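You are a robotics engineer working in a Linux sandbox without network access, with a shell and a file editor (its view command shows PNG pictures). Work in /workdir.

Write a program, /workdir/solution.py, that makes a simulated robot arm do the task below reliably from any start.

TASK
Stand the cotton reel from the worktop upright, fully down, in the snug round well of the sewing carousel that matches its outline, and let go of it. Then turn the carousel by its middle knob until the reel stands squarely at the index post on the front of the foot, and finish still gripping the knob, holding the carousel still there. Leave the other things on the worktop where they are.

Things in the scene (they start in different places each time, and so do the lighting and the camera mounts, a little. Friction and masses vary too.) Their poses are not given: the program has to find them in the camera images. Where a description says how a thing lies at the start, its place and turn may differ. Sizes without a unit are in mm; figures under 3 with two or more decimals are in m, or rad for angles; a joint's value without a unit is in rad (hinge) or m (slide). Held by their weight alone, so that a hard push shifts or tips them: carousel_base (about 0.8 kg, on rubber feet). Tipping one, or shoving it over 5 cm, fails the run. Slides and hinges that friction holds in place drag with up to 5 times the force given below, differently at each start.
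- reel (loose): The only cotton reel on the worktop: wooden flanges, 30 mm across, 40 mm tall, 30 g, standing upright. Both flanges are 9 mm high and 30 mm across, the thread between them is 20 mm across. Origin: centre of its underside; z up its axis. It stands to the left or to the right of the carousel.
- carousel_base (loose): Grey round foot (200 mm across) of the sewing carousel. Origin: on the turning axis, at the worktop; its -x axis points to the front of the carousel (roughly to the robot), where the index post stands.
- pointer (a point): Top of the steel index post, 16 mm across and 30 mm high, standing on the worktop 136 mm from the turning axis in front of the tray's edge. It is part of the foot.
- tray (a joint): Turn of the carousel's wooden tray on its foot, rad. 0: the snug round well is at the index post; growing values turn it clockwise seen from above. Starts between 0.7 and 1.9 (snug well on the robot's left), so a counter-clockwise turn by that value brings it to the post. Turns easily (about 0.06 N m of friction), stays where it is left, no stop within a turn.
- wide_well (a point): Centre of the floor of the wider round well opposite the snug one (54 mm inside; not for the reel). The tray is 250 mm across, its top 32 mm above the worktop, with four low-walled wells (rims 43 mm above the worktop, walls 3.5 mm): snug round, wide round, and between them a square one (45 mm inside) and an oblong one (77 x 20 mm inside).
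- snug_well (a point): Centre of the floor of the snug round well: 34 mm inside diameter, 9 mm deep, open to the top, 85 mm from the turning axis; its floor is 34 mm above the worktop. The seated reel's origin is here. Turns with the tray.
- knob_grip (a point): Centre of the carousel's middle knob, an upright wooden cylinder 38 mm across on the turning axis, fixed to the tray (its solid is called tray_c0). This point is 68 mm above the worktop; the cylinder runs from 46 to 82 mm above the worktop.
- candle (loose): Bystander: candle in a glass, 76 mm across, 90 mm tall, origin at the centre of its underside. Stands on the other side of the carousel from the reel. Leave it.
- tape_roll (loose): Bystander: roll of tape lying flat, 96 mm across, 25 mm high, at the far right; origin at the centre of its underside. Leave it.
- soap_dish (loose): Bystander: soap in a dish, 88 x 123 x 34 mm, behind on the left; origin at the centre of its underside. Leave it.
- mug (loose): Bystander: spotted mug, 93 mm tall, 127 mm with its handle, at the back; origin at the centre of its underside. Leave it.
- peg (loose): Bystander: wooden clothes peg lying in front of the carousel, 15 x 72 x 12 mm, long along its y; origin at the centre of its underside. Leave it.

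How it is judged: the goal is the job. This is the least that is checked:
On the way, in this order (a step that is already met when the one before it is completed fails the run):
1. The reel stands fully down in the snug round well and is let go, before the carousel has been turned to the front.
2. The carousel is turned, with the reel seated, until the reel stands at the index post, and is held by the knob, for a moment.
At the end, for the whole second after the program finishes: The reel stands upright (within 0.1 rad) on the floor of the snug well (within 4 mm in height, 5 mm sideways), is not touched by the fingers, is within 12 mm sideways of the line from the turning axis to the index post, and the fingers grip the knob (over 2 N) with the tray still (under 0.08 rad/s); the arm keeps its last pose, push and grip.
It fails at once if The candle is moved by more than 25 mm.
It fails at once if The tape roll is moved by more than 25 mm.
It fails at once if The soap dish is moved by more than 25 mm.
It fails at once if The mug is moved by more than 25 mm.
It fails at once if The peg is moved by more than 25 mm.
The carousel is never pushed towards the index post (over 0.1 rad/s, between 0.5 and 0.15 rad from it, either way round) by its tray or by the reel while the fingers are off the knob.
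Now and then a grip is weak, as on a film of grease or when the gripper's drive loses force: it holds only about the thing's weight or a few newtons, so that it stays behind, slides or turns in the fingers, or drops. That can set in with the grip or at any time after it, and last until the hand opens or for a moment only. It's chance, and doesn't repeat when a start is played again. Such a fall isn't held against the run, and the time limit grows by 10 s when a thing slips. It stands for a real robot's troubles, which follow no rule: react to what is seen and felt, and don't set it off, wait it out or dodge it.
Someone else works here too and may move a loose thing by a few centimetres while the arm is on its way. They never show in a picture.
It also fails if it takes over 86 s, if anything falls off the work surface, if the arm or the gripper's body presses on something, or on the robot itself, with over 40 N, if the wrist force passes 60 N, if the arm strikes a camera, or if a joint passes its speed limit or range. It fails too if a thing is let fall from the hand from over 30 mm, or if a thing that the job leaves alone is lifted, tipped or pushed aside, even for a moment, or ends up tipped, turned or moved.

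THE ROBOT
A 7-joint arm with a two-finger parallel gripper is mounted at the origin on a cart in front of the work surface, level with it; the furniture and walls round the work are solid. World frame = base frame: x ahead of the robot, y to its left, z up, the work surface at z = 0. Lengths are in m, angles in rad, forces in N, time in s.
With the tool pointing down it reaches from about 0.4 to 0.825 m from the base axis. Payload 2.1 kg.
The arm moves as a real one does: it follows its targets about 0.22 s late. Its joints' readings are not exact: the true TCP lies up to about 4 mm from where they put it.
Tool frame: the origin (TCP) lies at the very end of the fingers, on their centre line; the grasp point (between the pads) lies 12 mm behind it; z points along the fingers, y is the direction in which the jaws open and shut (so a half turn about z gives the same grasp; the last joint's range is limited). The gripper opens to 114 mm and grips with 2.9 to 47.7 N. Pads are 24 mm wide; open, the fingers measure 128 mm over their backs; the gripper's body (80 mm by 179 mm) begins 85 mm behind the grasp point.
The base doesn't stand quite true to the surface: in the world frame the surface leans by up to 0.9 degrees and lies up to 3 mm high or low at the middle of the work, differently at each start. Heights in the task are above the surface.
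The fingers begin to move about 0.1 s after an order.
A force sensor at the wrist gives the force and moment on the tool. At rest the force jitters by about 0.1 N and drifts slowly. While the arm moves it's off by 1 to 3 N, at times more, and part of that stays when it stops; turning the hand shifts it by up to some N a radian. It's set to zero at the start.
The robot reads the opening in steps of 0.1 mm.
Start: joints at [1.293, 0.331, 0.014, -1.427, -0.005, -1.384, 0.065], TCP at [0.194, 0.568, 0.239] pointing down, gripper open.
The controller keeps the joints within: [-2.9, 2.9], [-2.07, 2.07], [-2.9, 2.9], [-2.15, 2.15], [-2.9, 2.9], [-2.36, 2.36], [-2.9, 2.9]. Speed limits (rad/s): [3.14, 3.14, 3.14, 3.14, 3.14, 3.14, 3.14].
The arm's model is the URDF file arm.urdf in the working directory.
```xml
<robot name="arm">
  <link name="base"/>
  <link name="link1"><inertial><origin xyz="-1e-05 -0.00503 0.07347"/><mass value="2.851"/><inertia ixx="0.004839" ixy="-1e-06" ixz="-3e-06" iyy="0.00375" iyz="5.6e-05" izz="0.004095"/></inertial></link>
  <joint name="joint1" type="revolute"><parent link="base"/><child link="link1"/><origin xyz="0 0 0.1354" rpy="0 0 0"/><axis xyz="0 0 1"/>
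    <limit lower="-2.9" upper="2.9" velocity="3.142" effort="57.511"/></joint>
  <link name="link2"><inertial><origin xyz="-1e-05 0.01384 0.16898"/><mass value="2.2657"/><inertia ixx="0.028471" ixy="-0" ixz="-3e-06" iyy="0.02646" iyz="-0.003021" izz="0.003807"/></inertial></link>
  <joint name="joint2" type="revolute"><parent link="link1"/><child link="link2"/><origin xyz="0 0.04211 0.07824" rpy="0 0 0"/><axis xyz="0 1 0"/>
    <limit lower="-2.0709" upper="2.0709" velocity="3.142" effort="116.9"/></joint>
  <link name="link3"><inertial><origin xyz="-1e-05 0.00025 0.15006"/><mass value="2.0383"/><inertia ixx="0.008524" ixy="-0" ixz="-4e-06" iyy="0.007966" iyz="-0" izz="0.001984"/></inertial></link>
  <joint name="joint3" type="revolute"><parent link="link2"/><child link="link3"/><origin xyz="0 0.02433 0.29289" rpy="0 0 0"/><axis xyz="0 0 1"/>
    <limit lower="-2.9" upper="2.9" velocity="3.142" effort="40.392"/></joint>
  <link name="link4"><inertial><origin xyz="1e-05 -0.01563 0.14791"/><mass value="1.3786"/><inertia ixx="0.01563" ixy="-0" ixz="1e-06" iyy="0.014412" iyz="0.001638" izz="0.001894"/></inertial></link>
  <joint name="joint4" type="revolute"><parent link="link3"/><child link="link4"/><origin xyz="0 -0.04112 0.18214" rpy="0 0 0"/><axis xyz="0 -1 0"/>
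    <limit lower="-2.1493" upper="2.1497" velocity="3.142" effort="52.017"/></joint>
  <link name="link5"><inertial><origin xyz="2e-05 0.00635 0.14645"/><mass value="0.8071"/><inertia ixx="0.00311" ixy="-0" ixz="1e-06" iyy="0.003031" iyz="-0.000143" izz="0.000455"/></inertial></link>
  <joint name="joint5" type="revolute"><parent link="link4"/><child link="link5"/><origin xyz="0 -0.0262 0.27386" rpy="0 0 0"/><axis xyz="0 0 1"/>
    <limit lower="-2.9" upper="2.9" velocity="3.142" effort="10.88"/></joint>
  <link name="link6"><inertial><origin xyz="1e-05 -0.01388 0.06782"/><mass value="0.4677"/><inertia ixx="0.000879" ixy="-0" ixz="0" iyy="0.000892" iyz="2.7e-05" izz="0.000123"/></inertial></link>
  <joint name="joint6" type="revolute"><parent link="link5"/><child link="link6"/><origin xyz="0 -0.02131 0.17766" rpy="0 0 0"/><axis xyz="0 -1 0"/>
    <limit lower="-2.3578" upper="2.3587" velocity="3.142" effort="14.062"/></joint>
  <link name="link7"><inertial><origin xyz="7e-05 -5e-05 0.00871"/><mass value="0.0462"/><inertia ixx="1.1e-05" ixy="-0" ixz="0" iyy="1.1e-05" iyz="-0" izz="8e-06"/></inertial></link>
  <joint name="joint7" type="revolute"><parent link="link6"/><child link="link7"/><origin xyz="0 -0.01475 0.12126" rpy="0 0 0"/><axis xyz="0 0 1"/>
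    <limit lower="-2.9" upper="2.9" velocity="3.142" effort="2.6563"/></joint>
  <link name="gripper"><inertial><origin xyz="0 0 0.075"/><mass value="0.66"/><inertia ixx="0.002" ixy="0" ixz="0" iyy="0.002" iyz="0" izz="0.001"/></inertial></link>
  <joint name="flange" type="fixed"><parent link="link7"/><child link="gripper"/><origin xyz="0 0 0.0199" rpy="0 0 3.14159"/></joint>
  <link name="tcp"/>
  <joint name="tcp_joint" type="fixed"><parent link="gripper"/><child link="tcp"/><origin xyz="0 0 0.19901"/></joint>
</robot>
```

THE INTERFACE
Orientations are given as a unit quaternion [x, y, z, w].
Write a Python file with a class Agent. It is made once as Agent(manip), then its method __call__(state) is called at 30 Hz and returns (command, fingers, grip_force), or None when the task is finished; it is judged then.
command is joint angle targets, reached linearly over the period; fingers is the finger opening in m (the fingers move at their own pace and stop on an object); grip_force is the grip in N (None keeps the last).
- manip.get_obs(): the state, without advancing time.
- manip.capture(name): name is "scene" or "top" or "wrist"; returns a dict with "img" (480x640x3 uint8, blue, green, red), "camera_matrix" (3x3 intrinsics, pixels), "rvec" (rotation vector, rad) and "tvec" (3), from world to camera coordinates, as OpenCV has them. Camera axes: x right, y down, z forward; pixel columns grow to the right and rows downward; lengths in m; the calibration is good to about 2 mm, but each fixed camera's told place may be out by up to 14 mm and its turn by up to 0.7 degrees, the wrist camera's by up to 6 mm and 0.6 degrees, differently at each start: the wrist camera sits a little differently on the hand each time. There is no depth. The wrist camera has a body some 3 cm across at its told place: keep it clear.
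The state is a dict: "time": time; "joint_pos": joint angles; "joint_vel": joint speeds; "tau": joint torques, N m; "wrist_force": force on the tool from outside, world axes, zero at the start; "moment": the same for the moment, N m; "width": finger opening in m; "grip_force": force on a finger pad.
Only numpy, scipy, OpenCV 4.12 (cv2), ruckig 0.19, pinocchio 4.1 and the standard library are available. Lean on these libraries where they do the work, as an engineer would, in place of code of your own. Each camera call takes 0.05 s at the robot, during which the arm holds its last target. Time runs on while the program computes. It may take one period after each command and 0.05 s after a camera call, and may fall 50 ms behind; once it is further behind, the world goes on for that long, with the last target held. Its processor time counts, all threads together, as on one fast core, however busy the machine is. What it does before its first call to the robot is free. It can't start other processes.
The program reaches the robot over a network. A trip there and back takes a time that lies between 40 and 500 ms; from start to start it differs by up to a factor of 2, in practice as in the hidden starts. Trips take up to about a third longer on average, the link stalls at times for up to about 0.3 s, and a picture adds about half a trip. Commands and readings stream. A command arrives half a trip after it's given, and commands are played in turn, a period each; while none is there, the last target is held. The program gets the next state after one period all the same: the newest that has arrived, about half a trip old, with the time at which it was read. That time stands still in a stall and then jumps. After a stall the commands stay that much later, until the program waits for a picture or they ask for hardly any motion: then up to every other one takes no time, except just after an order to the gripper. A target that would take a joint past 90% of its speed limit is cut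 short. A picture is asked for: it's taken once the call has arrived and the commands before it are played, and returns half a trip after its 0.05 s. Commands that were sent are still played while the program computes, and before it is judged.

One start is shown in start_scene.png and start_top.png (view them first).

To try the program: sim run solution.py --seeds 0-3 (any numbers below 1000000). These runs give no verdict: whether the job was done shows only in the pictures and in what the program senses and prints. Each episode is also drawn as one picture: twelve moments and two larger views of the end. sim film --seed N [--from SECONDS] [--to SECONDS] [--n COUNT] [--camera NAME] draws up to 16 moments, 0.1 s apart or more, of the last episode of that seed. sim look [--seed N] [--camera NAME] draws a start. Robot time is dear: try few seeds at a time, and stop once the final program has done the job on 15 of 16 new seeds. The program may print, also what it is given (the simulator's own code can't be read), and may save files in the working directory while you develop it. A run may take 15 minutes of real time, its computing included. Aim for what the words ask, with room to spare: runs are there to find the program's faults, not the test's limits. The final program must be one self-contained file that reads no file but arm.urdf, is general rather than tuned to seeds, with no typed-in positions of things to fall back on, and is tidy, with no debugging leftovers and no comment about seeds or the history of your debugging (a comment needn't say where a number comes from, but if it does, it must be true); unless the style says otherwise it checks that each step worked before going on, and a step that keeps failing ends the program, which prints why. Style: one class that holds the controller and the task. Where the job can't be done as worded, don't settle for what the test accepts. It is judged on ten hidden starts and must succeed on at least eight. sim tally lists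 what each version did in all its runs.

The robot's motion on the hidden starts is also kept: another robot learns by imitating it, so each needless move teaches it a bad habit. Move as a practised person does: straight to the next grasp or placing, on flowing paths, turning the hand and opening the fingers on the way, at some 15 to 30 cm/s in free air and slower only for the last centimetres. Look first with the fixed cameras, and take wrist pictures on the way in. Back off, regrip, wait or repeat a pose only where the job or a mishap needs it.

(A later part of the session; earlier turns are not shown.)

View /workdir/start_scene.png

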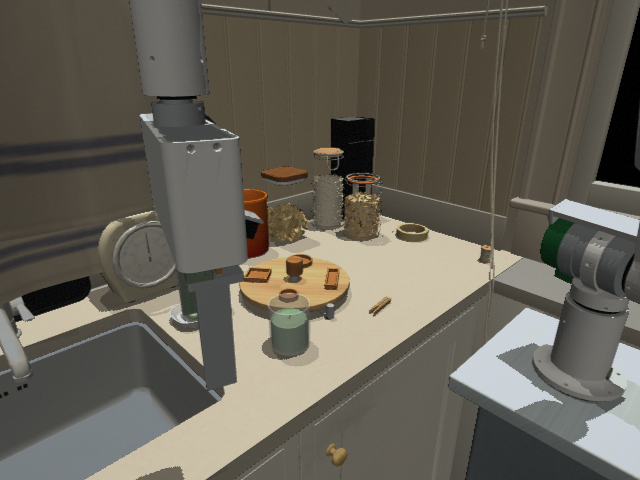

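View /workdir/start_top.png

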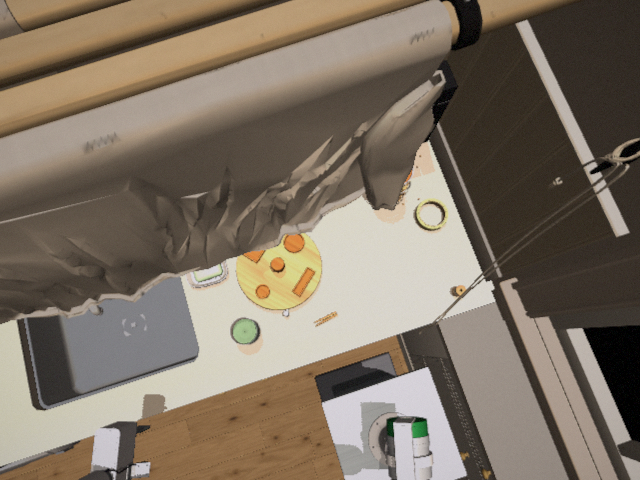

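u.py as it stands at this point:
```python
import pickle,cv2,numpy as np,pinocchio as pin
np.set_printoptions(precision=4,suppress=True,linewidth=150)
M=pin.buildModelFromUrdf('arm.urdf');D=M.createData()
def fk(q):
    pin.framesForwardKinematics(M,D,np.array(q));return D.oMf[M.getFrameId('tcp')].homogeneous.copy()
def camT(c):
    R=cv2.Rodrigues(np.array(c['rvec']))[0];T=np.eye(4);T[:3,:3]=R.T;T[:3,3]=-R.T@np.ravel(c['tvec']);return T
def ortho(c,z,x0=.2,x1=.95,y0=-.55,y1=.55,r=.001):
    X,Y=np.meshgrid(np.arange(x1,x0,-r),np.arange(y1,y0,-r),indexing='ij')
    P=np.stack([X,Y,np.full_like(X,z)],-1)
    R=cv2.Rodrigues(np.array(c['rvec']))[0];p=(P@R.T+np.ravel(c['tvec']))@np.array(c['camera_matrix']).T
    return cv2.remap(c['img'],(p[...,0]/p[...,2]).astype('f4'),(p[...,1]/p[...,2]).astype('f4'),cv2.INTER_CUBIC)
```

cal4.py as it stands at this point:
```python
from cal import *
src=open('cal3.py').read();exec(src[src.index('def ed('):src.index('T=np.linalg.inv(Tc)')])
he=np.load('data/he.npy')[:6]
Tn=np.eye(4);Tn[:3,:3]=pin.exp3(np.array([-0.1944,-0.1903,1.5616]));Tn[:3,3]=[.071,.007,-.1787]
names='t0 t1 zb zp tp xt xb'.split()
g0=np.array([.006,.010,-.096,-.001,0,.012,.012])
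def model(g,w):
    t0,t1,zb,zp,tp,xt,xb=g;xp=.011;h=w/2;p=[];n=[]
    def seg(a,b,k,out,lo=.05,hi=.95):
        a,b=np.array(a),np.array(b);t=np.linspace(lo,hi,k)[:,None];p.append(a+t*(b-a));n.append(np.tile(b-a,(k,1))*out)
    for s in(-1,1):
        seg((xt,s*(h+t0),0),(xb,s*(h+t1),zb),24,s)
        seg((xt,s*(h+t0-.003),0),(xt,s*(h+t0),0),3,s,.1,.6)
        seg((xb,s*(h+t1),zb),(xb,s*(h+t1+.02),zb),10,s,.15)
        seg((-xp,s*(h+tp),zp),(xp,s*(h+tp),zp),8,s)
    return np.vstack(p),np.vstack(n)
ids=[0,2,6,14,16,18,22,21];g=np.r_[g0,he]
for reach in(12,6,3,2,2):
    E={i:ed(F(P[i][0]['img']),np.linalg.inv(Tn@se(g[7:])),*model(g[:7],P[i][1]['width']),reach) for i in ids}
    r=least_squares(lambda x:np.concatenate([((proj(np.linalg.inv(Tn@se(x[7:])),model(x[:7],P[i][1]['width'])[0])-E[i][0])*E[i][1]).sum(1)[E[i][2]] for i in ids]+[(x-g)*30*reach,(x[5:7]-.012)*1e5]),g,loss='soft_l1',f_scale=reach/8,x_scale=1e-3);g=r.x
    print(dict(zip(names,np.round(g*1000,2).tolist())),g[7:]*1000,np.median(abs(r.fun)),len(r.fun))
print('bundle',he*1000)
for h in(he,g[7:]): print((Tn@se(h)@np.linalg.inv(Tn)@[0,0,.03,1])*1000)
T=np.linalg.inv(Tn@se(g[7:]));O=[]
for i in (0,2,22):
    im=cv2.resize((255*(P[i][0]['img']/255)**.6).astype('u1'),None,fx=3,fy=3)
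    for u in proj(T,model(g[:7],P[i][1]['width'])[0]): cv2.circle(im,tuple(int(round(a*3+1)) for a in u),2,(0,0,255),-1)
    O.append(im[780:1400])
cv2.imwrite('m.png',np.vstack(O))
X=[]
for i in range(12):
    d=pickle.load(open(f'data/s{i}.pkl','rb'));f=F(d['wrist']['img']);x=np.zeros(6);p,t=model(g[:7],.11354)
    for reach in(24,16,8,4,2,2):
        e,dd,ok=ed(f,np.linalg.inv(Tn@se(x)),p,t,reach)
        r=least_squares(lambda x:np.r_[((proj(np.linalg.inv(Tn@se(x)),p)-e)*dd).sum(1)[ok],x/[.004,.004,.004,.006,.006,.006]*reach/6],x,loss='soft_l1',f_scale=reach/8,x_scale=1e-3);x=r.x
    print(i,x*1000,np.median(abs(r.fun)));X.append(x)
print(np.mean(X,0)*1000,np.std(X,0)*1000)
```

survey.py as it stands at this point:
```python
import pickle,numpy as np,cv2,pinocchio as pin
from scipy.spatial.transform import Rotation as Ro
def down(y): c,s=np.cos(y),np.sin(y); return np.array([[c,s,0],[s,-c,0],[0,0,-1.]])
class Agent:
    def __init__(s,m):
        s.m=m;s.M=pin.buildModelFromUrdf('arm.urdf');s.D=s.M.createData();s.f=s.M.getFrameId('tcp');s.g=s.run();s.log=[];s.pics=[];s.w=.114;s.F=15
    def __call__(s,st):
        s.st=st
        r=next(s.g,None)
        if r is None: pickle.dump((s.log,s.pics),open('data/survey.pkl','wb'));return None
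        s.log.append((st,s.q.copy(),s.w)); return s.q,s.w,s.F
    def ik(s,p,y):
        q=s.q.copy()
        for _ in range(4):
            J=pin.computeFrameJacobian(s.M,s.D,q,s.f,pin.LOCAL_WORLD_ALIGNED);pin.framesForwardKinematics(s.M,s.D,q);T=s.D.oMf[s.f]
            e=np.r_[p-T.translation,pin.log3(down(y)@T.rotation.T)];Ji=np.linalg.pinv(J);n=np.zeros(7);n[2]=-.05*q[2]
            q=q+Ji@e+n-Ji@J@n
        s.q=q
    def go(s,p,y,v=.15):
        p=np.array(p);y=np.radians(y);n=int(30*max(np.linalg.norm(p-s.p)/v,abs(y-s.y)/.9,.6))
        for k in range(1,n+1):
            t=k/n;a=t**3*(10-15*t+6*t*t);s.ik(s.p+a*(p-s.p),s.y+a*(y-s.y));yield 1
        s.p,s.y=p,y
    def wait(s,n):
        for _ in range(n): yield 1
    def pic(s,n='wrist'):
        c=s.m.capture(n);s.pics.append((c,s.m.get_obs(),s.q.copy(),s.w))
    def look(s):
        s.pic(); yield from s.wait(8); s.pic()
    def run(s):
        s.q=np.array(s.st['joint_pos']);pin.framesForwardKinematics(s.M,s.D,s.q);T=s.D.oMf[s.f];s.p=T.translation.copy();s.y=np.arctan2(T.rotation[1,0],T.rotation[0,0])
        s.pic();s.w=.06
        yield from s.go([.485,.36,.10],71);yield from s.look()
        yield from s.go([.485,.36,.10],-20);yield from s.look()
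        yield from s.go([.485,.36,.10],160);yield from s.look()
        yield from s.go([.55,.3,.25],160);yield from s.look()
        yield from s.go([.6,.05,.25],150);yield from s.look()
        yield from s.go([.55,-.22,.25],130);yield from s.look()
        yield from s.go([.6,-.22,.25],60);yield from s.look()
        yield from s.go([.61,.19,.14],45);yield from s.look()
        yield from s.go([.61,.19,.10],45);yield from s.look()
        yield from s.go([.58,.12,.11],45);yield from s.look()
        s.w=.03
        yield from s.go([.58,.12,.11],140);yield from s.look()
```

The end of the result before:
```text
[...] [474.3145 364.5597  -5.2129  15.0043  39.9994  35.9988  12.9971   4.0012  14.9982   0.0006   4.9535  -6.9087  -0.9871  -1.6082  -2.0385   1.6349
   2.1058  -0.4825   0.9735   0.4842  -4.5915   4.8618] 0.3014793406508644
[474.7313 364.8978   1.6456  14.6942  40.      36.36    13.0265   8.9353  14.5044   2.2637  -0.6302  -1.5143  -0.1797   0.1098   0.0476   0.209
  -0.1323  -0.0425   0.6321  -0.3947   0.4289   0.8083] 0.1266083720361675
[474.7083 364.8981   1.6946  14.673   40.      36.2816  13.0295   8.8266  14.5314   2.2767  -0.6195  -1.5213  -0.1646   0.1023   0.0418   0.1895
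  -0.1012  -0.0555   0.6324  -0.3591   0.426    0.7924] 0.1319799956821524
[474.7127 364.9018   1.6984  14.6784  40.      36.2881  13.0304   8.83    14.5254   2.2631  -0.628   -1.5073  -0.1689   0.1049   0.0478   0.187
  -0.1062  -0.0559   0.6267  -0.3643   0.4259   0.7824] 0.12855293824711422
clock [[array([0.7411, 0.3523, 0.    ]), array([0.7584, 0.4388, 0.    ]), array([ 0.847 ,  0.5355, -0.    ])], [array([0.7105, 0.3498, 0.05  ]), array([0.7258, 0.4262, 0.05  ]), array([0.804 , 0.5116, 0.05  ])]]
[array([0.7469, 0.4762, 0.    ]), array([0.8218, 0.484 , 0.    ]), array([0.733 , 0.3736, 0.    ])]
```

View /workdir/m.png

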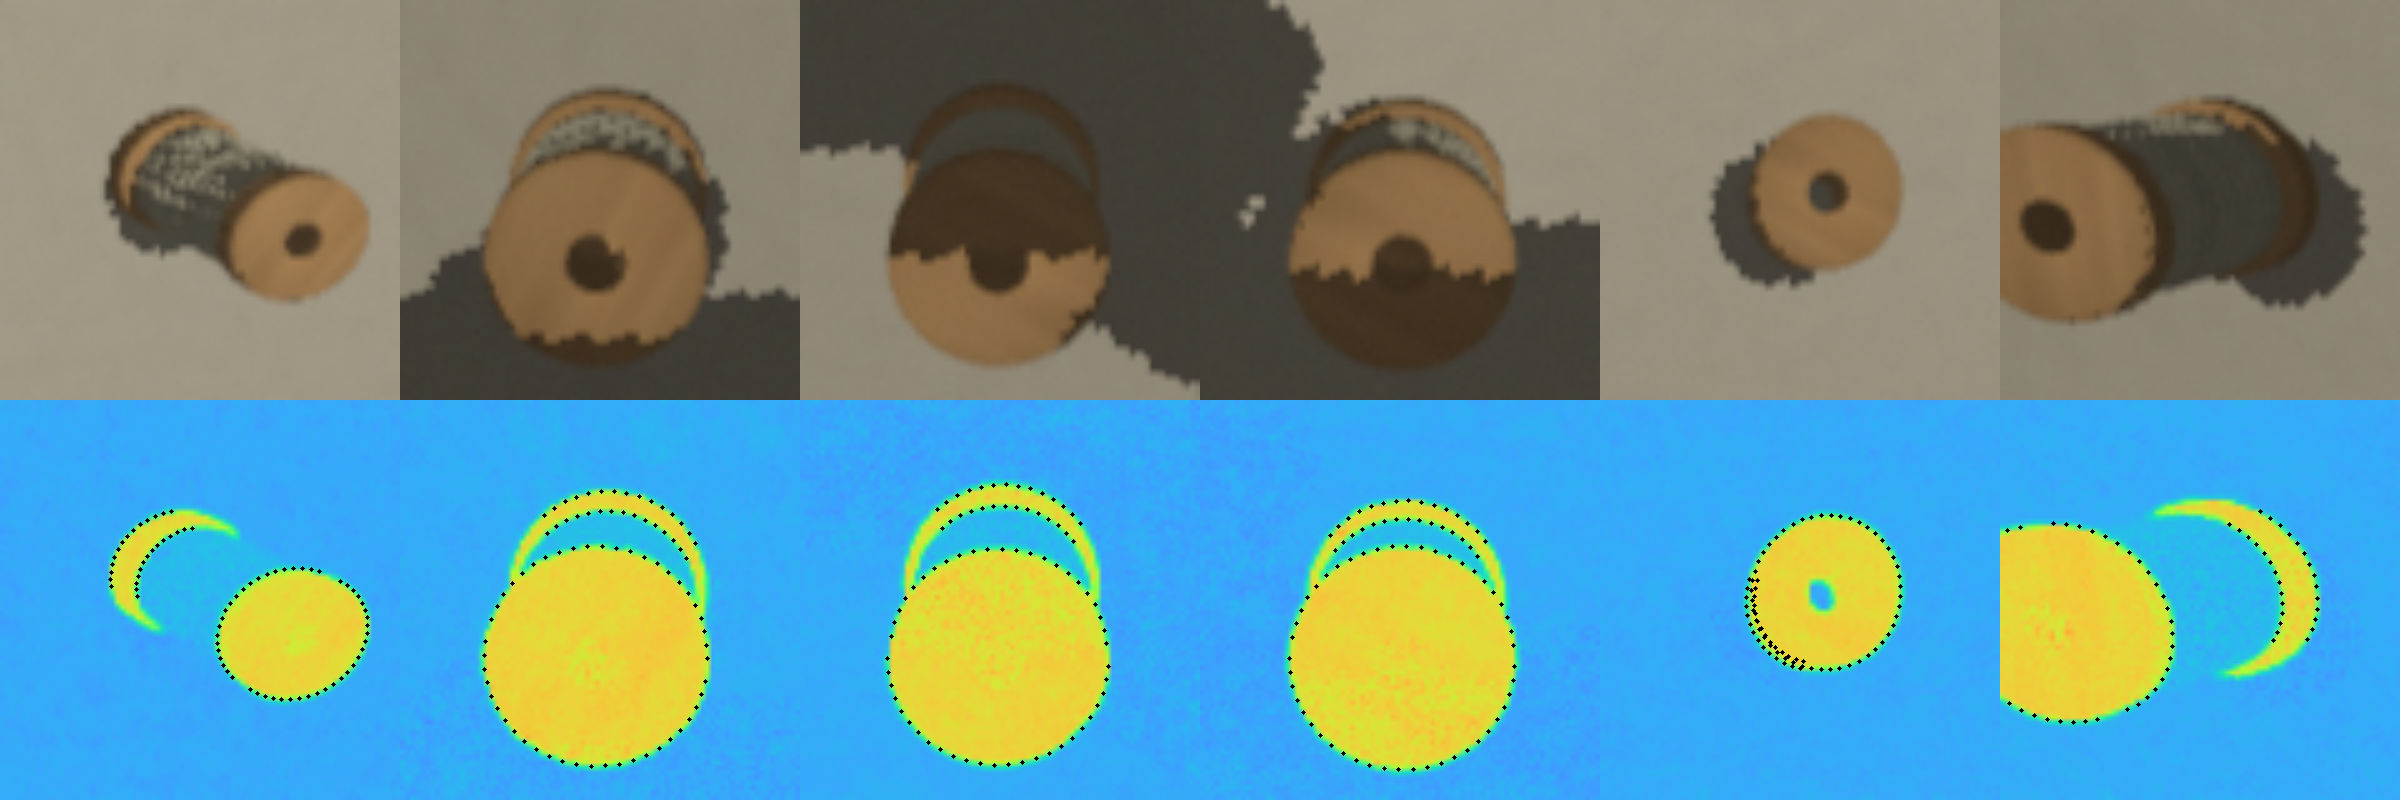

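```bash
cd /workdir; cat > solution.py <<'E'
"""Seat the cotton reel in the carousel's snug well, then turn it to the index post.

Vision works on log(red / blue), which ignores shadows and tells worktop, pale wood, dark wood
and steel apart. A template search finds a thing roughly; its outline is then fitted to the edges.
The fingers' own outline, fitted in the same way, corrects the wrist camera's mount.

A hand pose is [x, y, z, yaw, lean about x, lean about y] of the TCP, pointing down when upright.
"""
from types import SimpleNamespace

import cv2
import numpy as np
import pinocchio as pin
import ruckig
from scipy.ndimage import map_coordinates

PERIOD = 1 / 30
UP = np.array([0.0, 0.0, 1.0])

# The things' sizes.
REEL_R, REEL_H = 0.015, 0.040
TRAY_R, TRAY_TOP, RIM_TOP, WELL_FLOOR = 0.125, 0.032, 0.043, 0.034
WELL_OUT, POST_OUT, POST_H = 0.085, 0.136, 0.030
KNOB_R = 0.019

# The robot: the wrist camera's told mount on the tool.
MOUNT = pin.SE3(pin.exp3(np.array([-0.1944, -0.1903, 1.5616])), np.array([0.071, 0.007, -0.1787]))
MIN_REACH, MAX_TWIST = 0.44, 2.7

# The kitchen's fixed furnishings, used only to keep the hand's body and camera clear of them:
# the side wall, and the tall things along the back as cylinders (x, y, radius, height).
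SIDE_WALL_Y = -0.41
FURNISHINGS = np.array([[0.679, -0.218, 0.055, 0.19], [0.83, -0.195, 0.06, 0.26],
                        [0.83, -0.07, 0.07, 0.21], [0.83, 0.115, 0.075, 0.18],
                        [0.80, 0.42, 0.085, 0.22]])

# Fingertip heights, openings, grips and speeds.
Z_LOOK, Z_CARRY, Z_SEARCH, Z_OVER_KNOB, Z_ON_KNOB, Z_ON_REEL = 0.10, 0.125, 0.22, 0.105, 0.056, 0.021
OPEN_REEL, OPEN_KNOB = 0.056, 0.060
GRIP_REEL, GRIP_KNOB = 12.0, 35.0
FAST, NEAR, SLOW = 0.28, 0.15, 0.035
METRES_PER_RAD = 0.2
TRIES = 4


class Agent:
    def __init__(self, manip):
        self.manip = manip
        self.model = pin.buildModelFromUrdf("arm.urdf")
        self.data = self.model.createData()
        self.tcp = self.model.getFrameId("tcp")
        self.state = self.q = self.pose = None
        self.opening, self.grip = OPEN_REEL, GRIP_REEL
        self.mount = MOUNT
        self.mount_info = np.diag(1 / np.array([0.004] * 3 + [0.006] * 3) ** 2)
        self.tray = None        # on the axis at worktop level, x towards the snug well
        self.post = None        # bearing of the index post from the axis
        self.steps = self.task()

    def __call__(self, state):
        self.state = state
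        try:
            next(self.steps)
        except StopIteration:
            return None
        except RuntimeError as error:
            print("Stopped:", error)
            return None
        return self.q.copy(), self.opening, self.grip

    # ------------------------------------------------------------------ the task

    def task(self):
        self.q = np.array(self.state["joint_pos"])
        self.pose = self.measured_pose()
        reel = self.survey()
        for _ in range(TRIES):
            held = yield from self.pick(reel)
            if held is not None and (yield from self.place(held)):
                break
            reel = yield from self.search()
        else:
            raise RuntimeError("the reel could not be seated in the snug well")
        yield from self.turn()

    def survey(self):
        """Find the carousel and the reel from where the arm starts."""
        top = self.look("top")
        self.look("wrist")
        self.tray = self.find_tray(top, self.floor_plan(top, TRAY_TOP + 0.006))
        self.post = self.find_post(top)
        return self.find_reel(top)

    def search(self):
        raise RuntimeError("search")
        yield

    def pick(self, reel):
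        """Grip the standing reel; returns its pose in the tool's frame, or None."""
        spot = reel.translation
        yaw = self.clear_yaw(spot + Z_ON_REEL * UP)
        over = self.hand_at(spot + Z_LOOK * UP, yaw)
        over[1] += max(0.0, 0.02 - self.wall_gap(over))
        yield from self.move(self.route(over), FAST)
        view = self.look("wrist")
        reel = self.find_reel(view, spot)
        if reel is None:
            return None
        spot = reel.translation
        yaw = self.clear_yaw(spot + Z_ON_REEL * UP, clutter=self.clutter(view, spot))
        grasp = self.hand_at(spot + Z_ON_REEL * UP, yaw)
        if not (yield from self.lower(grasp, 0.045, 0.06)):
            return None
        if not (yield from self.close(2 * REEL_R, GRIP_REEL)):
            return None
        return self.frame(grasp).inverse() * reel

    def place(self, held):
        """Carry the reel to the snug well, stand it in it and let go; True if it is seen there."""
        floor = self.tray.act(np.array([WELL_OUT, 0, WELL_FLOOR]))
        yaw = self.clear_yaw(floor + Z_ON_REEL * UP, self.turning_yaws())
        over = self.hand_at([*floor[:2], Z_CARRY], yaw)
        if not (yield from self.move(self.route(over), FAST, stop=self.lost_reel)):
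            return False
        for _ in range(TRIES):
            view = self.look("wrist")
            held = self.find_held_reel(view, held)
            if held is None:
                return False
            self.update_carousel(view)
            seat = self.tray * pin.SE3(np.eye(3), np.array([WELL_OUT, 0, WELL_FLOOR]))
            goal = self.hand_for(held, seat)
            yield from self.lower(goal, 0.035, SLOW, touch=4.0)
            yield from self.settle()
            if self.measured_pose()[2] < goal[2] + 0.003:
                break
            yield from self.move([self.raised(0.04)], NEAR)
        else:
            raise RuntimeError("the reel keeps catching on the well's rim")
        yield from self.release(OPEN_KNOB)
        yield from self.move(self.route(self.on_knob(Z_OVER_KNOB), bend=0.025), NEAR)
        view = self.look("wrist")
        self.update_carousel(view)
        return self.reel_seated(view)

    def turn(self):
        """Turn the reel to the post by the knob, and keep hold."""
        if not (yield from self.lower(self.on_knob(Z_ON_KNOB), 0.035, 0.06)):
            raise RuntimeError("the fingers met something on their way to the knob")
        for _ in range(TRIES):
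            if (yield from self.close(2 * KNOB_R, GRIP_KNOB)):
                yield from self.move([self.on_knob(Z_ON_KNOB, self.turn_left())], NEAR)
                view = self.look("wrist")
                self.update_carousel(view)
                if not self.reel_seated(view):
                    raise RuntimeError("the reel is no longer in its well")
                if abs(self.turn_left()) < 0.04 and self.state["grip_force"] > GRIP_KNOB / 3:
                    yield from self.settle()
                    print(f"Done: the reel is {abs(self.turn_left()) * WELL_OUT * 1000:.1f} mm off the post's line.")
                    return
            yield from self.release(OPEN_KNOB)
            back = min(0.0, self.turning_yaws()[-1] - self.pose[3])
            yield from self.move([self.on_knob(Z_ON_KNOB, back)], FAST)
        raise RuntimeError("the knob keeps slipping in the fingers")

    def lost_reel(self):
        return self.state["width"] < 1.6 * REEL_R

    def well_bearing(self):
        return self.post - self.turn_left()

    def turn_left(self):
        """Counter-clockwise turn that brings the snug well to the post."""
        towards = self.tray.rotation[:, 0]
        return (self.post - np.arctan2(towards[1], towards[0]) + np.pi) % (2 * np.pi) - np.pi

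    def turning_yaws(self):
        """Yaws from which the last joint can do the whole turn and end with the post in view."""
        x, y, _ = self.tray.translation
        last = min(self.well_bearing() - 0.6, np.arctan2(y, x) + MAX_TWIST - self.turn_left())
        return np.linspace(self.well_bearing() - 1.9, last, 20)

    def on_knob(self, height, turn=0.0):
        return self.hand_at(self.tray.act(height * UP), self.pose[3] + turn, self.tray.rotation[:, 2])

    # ------------------------------------------------------------------ hand poses and clearance

    @staticmethod
    def frame(pose):
        down = pin.exp3(pose[3] * UP) @ np.diag([1.0, -1.0, -1.0])
        return pin.SE3(pin.exp3(np.r_[pose[4:], 0]) @ down, np.array(pose[:3]))

    @staticmethod
    def hand_at(position, yaw, up=UP):
        lean = pin.log3(pin.Quaternion.FromTwoVectors(UP, up).matrix())
        return np.r_[position, yaw, lean[:2]]

    def hand_for(self, held, seat):
        """Hand pose, at the present yaw, that stands the held reel on the frame `seat`."""
        hand = self.frame(self.pose).rotation
        right = pin.Quaternion.FromTwoVectors(hand @ held.rotation[:, 2], seat.rotation[:, 2]).matrix()
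        goal = self.hand_at(np.zeros(3), self.pose[3], -(right @ hand)[:, 2])
        goal[:3] = seat.translation - self.frame(goal).act(held.translation)
        return goal

    def raised(self, height):
        return self.pose + np.r_[height * UP, 0, 0, 0]

    def bulk(self, pose):
        """Points round the lower edges of the gripper's body and of the camera."""
        body = [(x, y, -0.093) for x in (-0.04, 0, 0.04) for y in np.linspace(-0.09, 0.09, 9)]
        camera = [(x, y, -0.16) for x in (0.06, 0.09) for y in (-0.012, 0.026)]
        return self.apply(self.frame(pose), np.array(body + camera))

    def wall_gap(self, pose):
        return self.bulk(pose)[:, 1].min() - SIDE_WALL_Y

    def body_gap(self, pose):
        points = self.bulk(pose)[:, None]
        beside = np.linalg.norm(points[..., :2] - FURNISHINGS[:, :2], axis=2) - FURNISHINGS[:, 2]
        above = points[..., 2] - FURNISHINGS[:, 3]
        return min(np.maximum(beside, above).min(), self.wall_gap(pose))

    def finger_gap(self, pose, clutter):
        """Room between the open fingers' tips and the nearest of the points `clutter`."""
        if clutter is None or not len(clutter):
            return np.inf
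        local = np.abs((clutter - pose[:2]) @ pin.exp3(pose[3] * UP)[:2, :2])
        return np.linalg.norm(np.maximum(local - [0.012, OPEN_REEL / 2 + 0.007], 0), axis=1).min()

    def clear_yaw(self, position, yaws=None, clutter=None):
        """The yaw nearest the present one that leaves the hand room at `position`."""
        if yaws is None:
            yaws = np.arctan2(position[1], position[0]) + np.linspace(-MAX_TWIST, MAX_TWIST, 55)
        yaws = np.r_[np.clip(self.pose[3], yaws[0], yaws[-1]), yaws]

        def merit(yaw):
            pose = self.hand_at(position, yaw)
            room = min(self.body_gap(pose), 2.5 * self.finger_gap(pose, clutter), 0.03)
            return room - 0.006 * abs(yaw - self.pose[3])
        return max(yaws, key=merit)

    # ------------------------------------------------------------------ motion

    def measured_pose(self):
        pin.framesForwardKinematics(self.model, self.data, np.array(self.state["joint_pos"]))
        tool = self.data.oMf[self.tcp]
        pose = self.hand_at(tool.translation, 0.0, -tool.rotation[:, 2])
        ahead = pin.exp3(-np.r_[pose[4:], 0]) @ tool.rotation[:, 0]
        near = 0.0 if self.pose is None else self.pose[3]
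        pose[3] = near + (np.arctan2(ahead[1], ahead[0]) - near + np.pi) % (2 * np.pi) - np.pi
        return pose

    def command(self, pose):
        """Inverse kinematics from the last target, keeping the elbow up."""
        goal, q = self.frame(pose), self.q
        for _ in range(3):
            jacobian = pin.computeFrameJacobian(self.model, self.data, q, self.tcp, pin.LOCAL_WORLD_ALIGNED)
            tool = pin.updateFramePlacement(self.model, self.data, self.tcp)
            error = np.r_[goal.translation - tool.translation, pin.log3(goal.rotation @ tool.rotation.T)]
            posture = -0.03 * q[2] * np.eye(7)[2]
            q = q + posture + np.linalg.lstsq(jacobian, error - jacobian @ posture, rcond=None)[0]
            q = np.clip(q, self.model.lowerPositionLimit + 0.02, self.model.upperPositionLimit - 0.02)
        if np.linalg.norm(error[:3]) > 0.005 or np.abs(q - self.q).max() > 2.8 * PERIOD:
            raise RuntimeError("the hand's path leaves the arm's reach")
        self.q, self.pose = q, pose

    def route(self, goal, bend=0.05):
        """Corners of a path to `goal`: up first if the hand is low, and round the arm's base."""
        corners, start = [], self.pose
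        if start[2] < goal[2] - 0.01:
            start = self.raised(goal[2] - start[2])
            corners.append((start, bend))
        chord = np.linspace(start[:2], goal[:2], 21)
        reach = np.linalg.norm(chord, axis=1)
        if reach.min() < min(MIN_REACH, reach[0], reach[-1]) - 0.01:
            corner = (start + goal) / 2
            corner[:2] *= 1 + 2.2 * (MIN_REACH - reach.min()) / reach[10]
            corners.append((corner, np.inf))
        return corners + [goal]

    def move(self, corners, speed, slow=None, stop=None):
        """Follow a path with rounded corners: [(pose, bend), ..., goal]; False if `stop` ends it.

        `slow` is (length, speed) of the last stretch.
        """
        scale = np.r_[1, 1, 1, [METRES_PER_RAD] * 3]
        points, goal = [self.pose], corners[-1]
        t = np.linspace(0, 1, 41)[:, None]
        for (corner, bend), after in zip(corners[:-1], [c[0] for c in corners[1:-1]] + [goal]):
            ends = [corner + (p - corner) * min(1, bend / max(np.linalg.norm((p - corner) * scale), 1e-9))
                    for p in (points[-1], after)]
            points.extend((1 - t) ** 2 * ends[0] + 2 * t * (1 - t) * corner + t ** 2 * ends[1])
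        points = np.array(points + [goal])
        along = np.r_[0, np.cumsum(np.linalg.norm(np.diff(points, axis=0) * scale, axis=1))]
        stretches = [(along[-1], speed, 0.0)]
        if slow:
            stretches = [(along[-1], slow[1], 0.0)]
            if along[-1] > slow[0] + 0.01:
                stretches.insert(0, (along[-1] - slow[0], speed, slow[1]))

        timer, now, step = ruckig.Ruckig(1, PERIOD), ruckig.InputParameter(1), ruckig.OutputParameter(1)
        now.max_acceleration, now.max_jerk = [0.7], [5.0]
        for end, top_speed, end_speed in stretches:
            now.target_position, now.max_velocity, now.target_velocity = [end], [top_speed], [end_speed]
            result = ruckig.Result.Working
            while result == ruckig.Result.Working:
                if stop and stop():
                    now.control_interface, now.target_velocity = ruckig.ControlInterface.Velocity, [0.0]
                result = timer.update(now, step)
                step.pass_to_input(now)
                self.command(np.array([np.interp(step.new_position[0], along, p) for p in points.T]))
                yield
            if now.control_interface == ruckig.ControlInterface.Velocity:
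                return False
        return True

    def lower(self, goal, height, speed, touch=8.0):
        """Line up `height` over `goal`, then come straight down; False if something is met."""
        corner = goal + np.r_[height * UP, 0, 0, 0]
        at_rest = self.state["wrist_force"][2]
        for _ in self.move([(corner, height / 2), goal], NEAR, slow=(height / 2, speed)):
            yield
            if self.state["wrist_force"][2] - at_rest > touch:
                met = self.pose.copy()
                met[2] = self.measured_pose()[2]
                yield from self.move([met], FAST)
                return False
        return True

    def wait(self, done, limit):
        for _ in range(round(limit / PERIOD)):
            if done():
                return True
            yield
        return False

    def settle(self):
        yield from self.wait(lambda: np.abs(self.measured_pose() - self.pose)[:3].max() < 0.001, 1.0)

    def close(self, size, grip):
        """Shut the fingers; True if they come to bear on something `size` across."""
        self.opening, self.grip = 0.0, grip
        yield from self.wait(lambda: self.state["grip_force"] > 0.6 * grip
                             and self.state["width"] < size + 0.003 or self.state["width"] < size / 2, 2.0)
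        return abs(self.state["width"] - size) < 0.004

    def release(self, opening):
        free = min(self.state["width"] + 0.004, opening - 0.002)
        self.opening = opening
        if not (yield from self.wait(lambda: self.state["width"] > free, 2.5)):
            raise RuntimeError("the fingers do not open")

    # ------------------------------------------------------------------ pictures

    @staticmethod
    def apply(frame, points):
        return points @ frame.rotation.T + frame.translation

    def project(self, view, points):
        rays = self.apply(view.camera.inverse(), points) @ view.matrix.T
        return rays[..., :2] / rays[..., 2:]

    @staticmethod
    def sample(image, pixels, outside=0.0):
        return map_coordinates(image, [pixels[..., 1], pixels[..., 0]], order=1, cval=outside)

    def look(self, name):
        """Take a picture. `wood` is log(red / blue); `free` marks what the hand does not hide."""
        shot = self.manip.capture(name)
        self.state = self.manip.get_obs()
        logs = cv2.log(shot["img"].astype(np.float32) + 2)
        told = pin.SE3(cv2.Rodrigues(np.array(shot["rvec"]))[0], np.ravel(shot["tvec"])).inverse()
        view = SimpleNamespace(wood=cv2.GaussianBlur(logs[..., 2] - logs[..., 0], (0, 0), 0.7),
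                               matrix=np.array(shot["camera_matrix"]), camera=told, tool=None,
                               free=np.ones(logs.shape[:2], np.float32))
        if name == "wrist":
            view.tool = told * MOUNT.inverse()
            self.correct_mount(view, view.wood + 0.25 * cv2.GaussianBlur(logs[..., 2], (0, 0), 0.7))
            view.camera = view.tool * self.mount
            self.mask_hand(view)
        return view

    def correct_mount(self, view, brightness):
        """Fit the dark fingers' outline, and with it the camera's place on the hand."""
        own = SimpleNamespace(wood=brightness, matrix=view.matrix, free=view.free, camera=pin.SE3.Identity())
        half = self.state["width"] / 2
        edges = [((0.012, 0.0069, -0.005), (0.012, 0.0105, -0.088), 24),
                 ((0.012, 0.004, 0), (0.012, 0.0055, 0), 3),
                 ((0.012, 0.014, -0.0931), (0.012, 0.030, -0.0931), 10),
                 ((-0.010, -0.0001, -0.003), (0.010, -0.0001, -0.003), 8)]
        points, tangents = [], []
        for side in (-1, 1):
            for *ends, count in edges:
                a, b = (np.array(ends) + [0, half, 0]) * [1, side, 1]
                points.append(np.linspace(a, b, count))
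                tangents.append(np.tile(side * (b - a), (count, 1)))
        to_camera = MOUNT.inverse()
        outline = self.apply(to_camera, np.vstack(points)), np.vstack(tangents) @ MOUNT.rotation
        reaches = (24, 16, 8, 4, 2) if self.mount is MOUNT else (3, 2)
        fit = self.align(own, lambda eye: outline, self.mount.inverse() * MOUNT, self.mount_info, reaches, 0.08)
        if fit.support > 0.5:
            self.mount, self.mount_info = MOUNT * fit.pose.inverse(), fit.info

    def mask_hand(self, view):
        half = self.state["width"] / 2
        for side in (-1, 1):
            finger = [(x, side * (half + y), z) for x in (-0.013, 0.013)
                      for y, z in ((-0.001, 0.001), (0.008, 0.001), (-0.001, -0.093), (0.012, -0.093))]
            slider = [(x, side * (half + y), -0.093) for x in (-0.02, 0.013) for y in (0, 0.06)]
            self.mask(view, self.apply(view.tool, np.array(finger)))
            self.mask(view, self.apply(view.tool, np.array(slider)))
        body = [(x, y, -0.093) for x in (-0.02, 0.009) for y in (-0.1, 0.1)]
        self.mask(view, self.apply(view.tool, np.array(body)))

    def mask(self, view, points):
        cv2.fillConvexPoly(view.free, cv2.convexHull(self.project(view, points).round().astype(np.int32)), 0)

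    def align(self, view, outline, pose, info, reaches, contrast=0.15):
        """Fit a rigid outline to the picture's edges, searching ever fewer pixels to either side.

        `outline(eye)` gives points and tangents in the thing's frame, with the more wooden side
        on the tangent's left. `info` is the inverse covariance of the guess `pose`.
        """
        change, window = np.zeros(6), np.arange(-4, 5)
        for reach in reaches:
            now = pose * pin.exp6(change)
            points, tangents = outline(now.actInv(view.camera.translation))
            pixels = self.project(view, self.apply(now, points))
            ahead = self.project(view, self.apply(now, points + 1e-4 * tangents)) - pixels
            normals = ahead[:, ::-1] * [1, -1] / np.linalg.norm(ahead, axis=1, keepdims=True)
            offsets = np.arange(-reach - 2, reach + 2.1, 0.25)
            profile = self.sample(view.wood, pixels[:, None] + offsets[:, None] * normals[:, None], np.nan)
            rise = np.nan_to_num(profile[:, 8:] - profile[:, :-8])
            best = rise[:, 4:-4].argmax(axis=1)[:, None] + 4 + window
            peak = np.maximum(np.take_along_axis(rise, best, 1), 1e-6)
            miss = (peak ** 2 * offsets[4:-4][best]).sum(1) / (peak ** 2).sum(1)
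            seen = self.sample(view.free, pixels) * self.sample(view.free, pixels + miss[:, None] * normals) > 0.9
            found = seen & (peak[:, 4] > contrast)
            slopes = np.column_stack([
                ((self.project(view, self.apply(pose * pin.exp6(change + d), points)) - pixels) * normals).sum(1)
                for d in 1e-5 * np.eye(6)]) / 1e-5
            noise, step = max(reach / 4, 0.5), np.zeros(6)
            for _ in range(6):
                weight = found / (noise ** 2 + (miss - slopes @ step) ** 2)
                total = info + slopes.T @ (weight[:, None] * slopes)
                step = np.linalg.solve(total, slopes.T @ (weight * miss) - info @ change)
            change = change + step
        good = found & (np.abs(miss - slopes @ step) < 1.0)
        return SimpleNamespace(pose=pose * pin.exp6(change), info=total, good=good, seen=seen,
                               support=good.sum() / max(seen.sum(), len(seen) / 3))

    @staticmethod
    def doubt(*sigmas):
        return np.diag(1 / np.array(sigmas) ** 2)

    def floor_plan(self, view, height, centre=(0.53, 0.02), half=(0.25, 0.46), cell=0.002):
        """The picture resampled on a level grid, with wood measured against the bare worktop."""
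        axes = [c + cell * np.arange(-round(h / cell), round(h / cell) + 1) for c, h in zip(centre, half)]
        points = np.stack(np.meshgrid(*axes, [height], indexing="ij"), axis=-1)[:, :, 0]
        pixels = self.project(view, points).astype(np.float32)
        wood, free = (cv2.remap(image, pixels, None, cv2.INTER_LINEAR) for image in (view.wood, view.free))
        plain = view.wood[::4, ::4]
        plain = plain[(view.free[::4, ::4] > 0) & (plain < 0.38)]
        return SimpleNamespace(points=points, cell=cell, free=free, wood=(wood - np.median(plain)) * free)

    @staticmethod
    def ring(plan, inner, outer):
        """Kernel that averages over a ring."""
        axis = plan.cell * np.arange(-np.ceil(outer / plan.cell), np.ceil(outer / plan.cell) + 1)
        radius = np.hypot(*np.meshgrid(axis, axis))
        kernel = ((radius >= inner) & (radius <= outer)).astype(np.float32)
        return kernel / kernel.sum()

    @staticmethod
    def average(image, kernel):
        return cv2.filter2D(image, -1, kernel, borderType=cv2.BORDER_CONSTANT)

    # ------------------------------------------------------------------ the carousel

    @staticmethod
    def circle(radius, count, x=0.0):
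        """Points and outward normals."""
        angles = np.arange(count) * 2 * np.pi / count
        normals = np.c_[np.cos(angles), np.sin(angles)]
        return radius * normals + [x, 0], normals

    @staticmethod
    def rectangle(half_x, half_y, y):
        normals = np.repeat([[1, 0], [0, 1], [-1, 0], [0, -1]], 10, axis=0)
        along = np.tile(np.linspace(-0.85, 0.85, 10), 4)[:, None] * normals[:, ::-1]
        return (normals + along) * [half_x, half_y] + [0, y], normals

    def tray_parts(self):
        """Tray, wells and knob as they show in the pictures: (points, normals, bottom, top)."""
        return [(*self.circle(0.1238, 112), 0.018, TRAY_TOP),
                (*self.circle(0.0198, 42, WELL_OUT), TRAY_TOP, RIM_TOP),
                (*self.circle(0.0298, 40, -0.0835), TRAY_TOP, RIM_TOP),
                (*self.rectangle(0.0256, 0.0256, -0.0851), TRAY_TOP, RIM_TOP),
                (*self.rectangle(0.0417, 0.0132, 0.0851), TRAY_TOP, RIM_TOP),
                (*self.circle(0.0183, 28), 0.049, 0.079)]

    def tray_outline(self, eye):
        points, tangents = [], []
        for rim, normals, bottom, top in self.tray_parts():
            facing = ((eye[:2] - rim) * normals).sum(1) > 0
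            points.append(np.c_[rim, np.where(facing, bottom, top)])
            tangents.append(np.c_[-normals[:, 1], normals[:, 0], np.zeros(len(rim))])
        return np.vstack(points), np.vstack(tangents)

    def find_tray(self, view, plan):
        """The tray's pose: its centre from its edge, its turn from the wells, then a fit of both."""
        wooden = np.clip((plan.wood - 0.1) / 0.15, 0, 1)
        edge = (self.average(wooden, self.ring(plan, TRAY_R - 0.01, TRAY_R - 0.002))
                - self.average(wooden, self.ring(plan, TRAY_R + 0.002, TRAY_R + 0.01)))
        centre = plan.points.reshape(-1, 3)[edge.argmax()] * [1, 1, 0]
        wells = self.tray_parts()[1:5]
        rims, normals = (np.vstack([well[i] for well in wells]) for i in (0, 1))
        pairs = np.dstack([[rims - 0.005 * normals, rims + 0.005 * normals], np.full((2, len(rims)), 0.038)])
        turns = [pin.SE3(pin.exp3(angle * UP), centre) for angle in np.arange(0, 2 * np.pi, 0.04)]
        levels = self.sample(view.wood, self.project(view, np.array([self.apply(t, pairs) for t in turns])))
        guess = turns[np.clip(levels[:, 0] - levels[:, 1], -0.3, 0.3).sum(1).argmax()]
        if view.tool is None:
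            fit = self.align(view, self.tray_outline, guess, self.doubt(0.01, 0.01, 1e-4, 1e-4, 1e-4, 0.1), (3, 2))
        else:
            fit = self.align(view, self.tray_outline, guess,
                             self.doubt(0.01, 0.01, 0.006, 0.008, 0.008, 0.1), (10, 6, 3, 2))
        return fit.pose if fit.support > 0.35 else None

    def find_post(self, view):
        """Bearing of the steel post, which is bluer than the worktop round it; None if unseen."""
        x, y, _ = self.tray.translation
        bearings = np.pi + np.arange(-0.7, 0.7, 0.005)
        feet = np.c_[x + POST_OUT * np.cos(bearings), y + POST_OUT * np.sin(bearings), 0 * bearings]
        feet[:, 2] = self.tray.translation[2]
        body = np.vstack([np.c_[self.circle(0.006, 10)[0], np.full(10, z)] for z in (0.012, 0.021, POST_H)])
        pixels = self.project(view, feet[:, None] + body)
        wood, free = self.sample(view.wood, pixels), self.sample(view.free, pixels) > 0.9
        bare = free & (wood < 0.38)
        if not bare.any():
            return None
        score = (np.clip(np.median(wood[bare]) - wood, 0, 0.3) * free).mean(1)
        if score.max() < 0.04:
            return None
        peak = (score > 0.8 * score.max()) & (np.abs(bearings - bearings[score.argmax()]) < 0.08)
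        return np.average(bearings[peak], weights=score[peak])

    def update_carousel(self, view):
        plan = self.floor_plan(view, TRAY_TOP + 0.006, self.tray.translation[:2], (0.21, 0.21))
        tray = self.find_tray(view, plan)
        if tray is None:
            raise RuntimeError("the wrist camera cannot make out the carousel")
        self.tray = tray
        self.post = self.find_post(view) or self.post

    # ------------------------------------------------------------------ the reel

    def reel_outline(self, eye):
        """Seen from above: the top flange all round, and the lower one where it shows past it."""
        normals = self.circle(1.0, 64)[1]
        tangents = np.c_[-normals[:, 1], normals[:, 0], np.zeros(len(normals))]
        facing = normals @ eye[:2] / np.linalg.norm(eye[:2])
        points, along = [np.c_[0.0147 * normals, np.where(facing > 0.1, 0.0363, REEL_H)]], [tangents]
        for radius, height, sense in ((0.0130, 0.0088, -1), (0.0145, 0.0023, 1)):
            rim = np.c_[radius * normals, np.full(len(normals), height)]
            crossing = rim + (eye - rim) * (0.0363 - height) / (eye[2] - height)
            shows = (facing > 0.3) & (np.linalg.norm(crossing[:, :2], axis=1) > REEL_R + 0.0012)
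            points.append(rim[shows])
            along.append(sense * tangents[shows])
        return np.vstack(points), np.vstack(along)

    def find_reel(self, view, near=None):
        """Pose of the reel standing on the worktop: a wooden disc with nothing wooden round it."""
        plan = (self.floor_plan(view, REEL_H) if near is None
                else self.floor_plan(view, REEL_H, near[:2], (0.12, 0.12)))
        wooden = np.clip((plan.wood - 0.1) / 0.25, 0, 1)
        disc, around = self.ring(plan, 0.004, 0.013), self.ring(plan, 0.019, 0.03)
        score = (self.average(wooden, disc) / np.maximum(self.average(plan.free, disc), 0.6)
                 - 2 * self.average(wooden, around) / np.maximum(self.average(plan.free, around), 0.3))
        if score.max() < 0.45:
            return None
        guess = pin.SE3(np.eye(3), plan.points.reshape(-1, 3)[score.argmax()] * [1, 1, 0])
        if view.tool is None:
            return guess
        fit = self.align(view, self.reel_outline, guess, self.doubt(0.005, 0.005, 0.003, 0.005, 0.005, 1e-4), (5, 3, 2))
        return fit.pose if fit.support > 0.6 else None

    def find_held_reel(self, view, held):
        """The reel's pose in the tool's frame, as it really hangs; None if it is gone."""
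        if self.lost_reel():
            return None
        bare = SimpleNamespace(**{**vars(view), "free": np.ones_like(view.free)})
        across = pin.SE3(np.diag([1.0, -1.0, -1.0]), held.translation * [1, 0, 1])
        fit = self.align(bare, self.reel_outline, view.tool * across,
                         self.doubt(0.002, 0.001, 0.003, 0.005, 0.02, 1e-4), (4, 3, 2, 2))
        rim = self.circle(REEL_R + 0.001, 16)[0]
        self.mask(view, self.apply(fit.pose, np.vstack([np.c_[rim, np.full(16, z)] for z in (0, REEL_H)])))
        return view.tool.inverse() * fit.pose

    def reel_seated(self, view):
        return True

    def clutter(self, view, spot):
        """Places round the reel that are not bare worktop."""
        plan = self.floor_plan(view, TRAY_TOP, spot[:2], (0.07, 0.07))
        other = ((plan.wood > 0.25) | (plan.wood < -0.09)).astype(np.uint8)
        other = cv2.morphologyEx(other, cv2.MORPH_OPEN, np.ones((3, 3), np.uint8))
        points = plan.points[other > 0][:, :2]
        return points[np.linalg.norm(points - spot[:2], axis=1) > 2 * REEL_R]
E
cat > mkdev.sh <<'E'
#!/bin/bash
# dev.py = solution.py + logging wrapper (+ optional extra file)
cat solution.py wrap.py $1 > dev.py
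E
chmod +x mkdev.sh; cat > wrap.py <<'E'

import pickle as _p, time as _t, zlib as _z
_A=Agent
class Agent(_A):
    def __init__(s,m):
        s._log=[];s._pics=[];s._ev=[];cap=m.capture
        def capture(n):
            c=cap(n);s._pics.append((n,c,m.get_obs(),s.pose));s._t0=_t.process_time();return c
        super().__init__(SimpleNamespace(capture=capture,get_obs=m.get_obs))
    def __call__(s,st):
        n=len(s._pics)
        try: r=super().__call__(st)
        except Exception:
            import traceback;print(traceback.format_exc());r=None
        if len(s._pics)>n: print(f'  t={st["time"]:.2f} cpu {(_t.process_time()-s._t0)*1000:.0f}ms')
        s._log.append((st,s.q,s.pose,s.opening))
        if r is None:
            k=_z.crc32(s._pics[0][1]['img'].tobytes())%100000;print('log',k,'end',st['time'],'grip',round(st['grip_force'],1),'F',st['wrist_force'].round(1))
            _p.dump((s._log,s._pics),open(f'data/run_{k}.pkl','wb'))
        return r
def _tr(name,fmt):
    f=getattr(_A,name)
    def g(s,*a,**k):
        r=f(s,*a,**k);print('   ',name,None if r is None else fmt(s,r));return r
    setattr(Agent,name,g)
_ps=lambda s,T:((T.translation*1000).round(1).tolist(),np.degrees(pin.rpy.matrixToRpy(T.rotation)).round(1).tolist()) if isinstance(T,pin.SE3) else T
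for _n in('find_tray','find_reel','find_held_reel'):_tr(_n,_ps)
_tr('find_post',lambda s,r:round(np.degrees(r),1));_tr('clear_yaw',lambda s,r:round(np.degrees(r)));_tr('reel_seated',lambda s,r:r)
E
cat > off.py <<'E'
from u import *
import solution as S,time
from types import SimpleNamespace as NS
def agent():
    m=NS();a=S.Agent(m)
    def look(name,c,st):
        m.capture=lambda n:c;m.get_obs=lambda:st;return a.look(name)
    return a,look
ps=lambda T:None if T is None else ((T.translation*1000).round(1).tolist(),np.degrees(pin.rpy.matrixToRpy(T.rotation)).round(1).tolist())
E
python3 -c "
from off import *
for i in range(12):
    d=pickle.load(open(f'data/s{i}.pkl','rb'));a,look=agent();t=time.time()
    v=look('top',d['top'],d['st']);look('wrist',d['wrist'],d['st']);a.tray=a.find_tray(v,a.floor_plan(v,.038));a.post=a.find_post(v)
    print(i,ps(a.tray),round(np.degrees(a.post),1),round(a.turn_left(),2),ps(a.find_reel(v))[0],ps(S.MOUNT.inverse()*a.mount),round(time.time()-t,3))
log,P=pickle.load(open('data/survey.pkl','rb'));a,look=agent();look('wrist',*P[0][:2])
for i in (1,2,3,4,5,6): v=look('wrist',*P[i][:2]);print(ps(a.find_reel(v,np.array([.485,.36,0]))))
a.tray=pin.SE3(np.eye(3),np.array([.58,.12,0]))
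for i in (8,10,16,18,20,22): v=look('wrist',*P[i][:2]);a.post=0;a.update_carousel(v);print(ps(a.tray),np.degrees(a.post))
cv2.imwrite('m.png',(P[22][0]['img']*(.5+.5*v.free[...,None])*1.4))
"
```

```text
0 ([575.6, 120.2, 0.0], [0.0, -0.0, 64.0]) 160.2 1.68 [484.0, 364.0, 0.0] ([-2.8, -4.5, -0.0], [0.1, 0.2, 0.3]) 0.127
1 ([555.5, 7.2, -0.0], [-0.0, -0.0, 136.5]) 197.6 1.07 [520.0, -330.0, 0.0] ([3.8, -3.1, -1.0], [0.2, -0.1, 0.1]) 0.122
2 ([602.3, 97.0, 0.0], [0.0, -0.0, 82.2]) 163.4 1.42 [450.0, -244.0, 0.0] ([-0.5, -5.1, -2.8], [0.1, -0.4, -0.3]) 0.118
3 ([592.1, 41.1, 0.0], [0.0, 0.0, 136.8]) 183.1 0.81 [482.0, 278.0, 0.0] ([-0.9, -0.8, 1.1], [0.3, 0.1, 0.1]) 0.104
4 ([594.3, 121.3, -0.0], [0.0, -0.0, 81.0]) 162.5 1.42 [538.0, 354.0, 0.0] ([-0.3, 2.5, -6.7], [0.4, -0.0, 0.3]) 0.108
5 ([547.1, 58.0, -0.0], [0.0, -0.0, 127.0]) 171.0 0.77 [424.0, 400.0, 0.0] ([-1.9, 4.3, -3.9], [0.2, -0.1, -0.3]) 0.151
6 ([558.3, 27.0, 0.0], [-0.0, 0.0, 67.3]) 175.4 1.89 [552.0, -338.0, 0.0] ([-2.3, -1.9, 2.9], [0.3, -0.0, 0.1]) 0.109
7 ([594.5, 89.6, 0.0], [-0.0, -0.0, 108.7]) 169.4 1.06 [386.0, -294.0, 0.0] ([2.3, -0.5, -0.4], [0.5, -0.3, 0.3]) 0.094
8 ([587.6, -3.8, 0.0], [0.0, 0.0, 91.5]) 191.3 1.74 [498.0, 218.0, 0.0] ([2.4, -2.5, -0.4], [0.2, -0.4, -0.4]) 0.089
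9 ([623.5, -18.7, 0.0], [0.0, -0.0, 101.6]) 190.6 1.55 [358.0, -338.0, 0.0] ([-2.3, -2.4, 0.7], [-0.3, -0.3, -0.0]) 0.093
10 ([568.8, 45.6, -0.0], [0.0, -0.0, 90.2]) 165.8 1.32 [332.0, 268.0, 0.0] ([3.3, -3.4, -5.0], [0.1, 0.0, 0.2]) 0.094
11 ([529.3, 85.3, -0.0], [0.0, 0.0, 111.0]) 161.4 0.88 [408.0, 352.0, 0.0] ([-0.5, -4.8, -4.1], [0.1, -0.6, -0.1]) 0.1
([474.7, 365.4, 2.2], [0.3, 0.1, 0.0])
([474.6, 365.3, 2.2], [0.3, 0.1, 0.0])
([474.7, 365.3, 0.9], [0.2, -0.2, -0.0])
([474.8, 365.2, 1.0], [0.2, -0.1, -0.0])
([474.4, 365.0, 2.1], [0.1, 0.2, 0.0])
([474.4, 365.0, 1.8], [0.2, 0.2, 0.0])
([567.0, 122.8, 1.9], [0.3, -0.7, 64.5]) 159.6614696854169
([567.7, 122.8, 0.7], [0.3, -0.1, 64.5]) 160.6552422805985
([567.3, 123.8, 1.6], [0.4, -0.5, 64.5]) 0.0
([567.3, 123.9, 1.2], [0.3, -0.7, 64.5]) 0.0
([567.6, 123.6, 1.1], [0.2, -0.5, 64.5]) 160.66673658895516
([567.3, 123.3, 1.0], [0.5, -0.3, 64.5]) 160.5344463984083
[ WARN:0@2.575] global loadsave.cpp:1063 imwrite_ Unsupported depth image for selected encoder is fallbacked to CV_8U.
```

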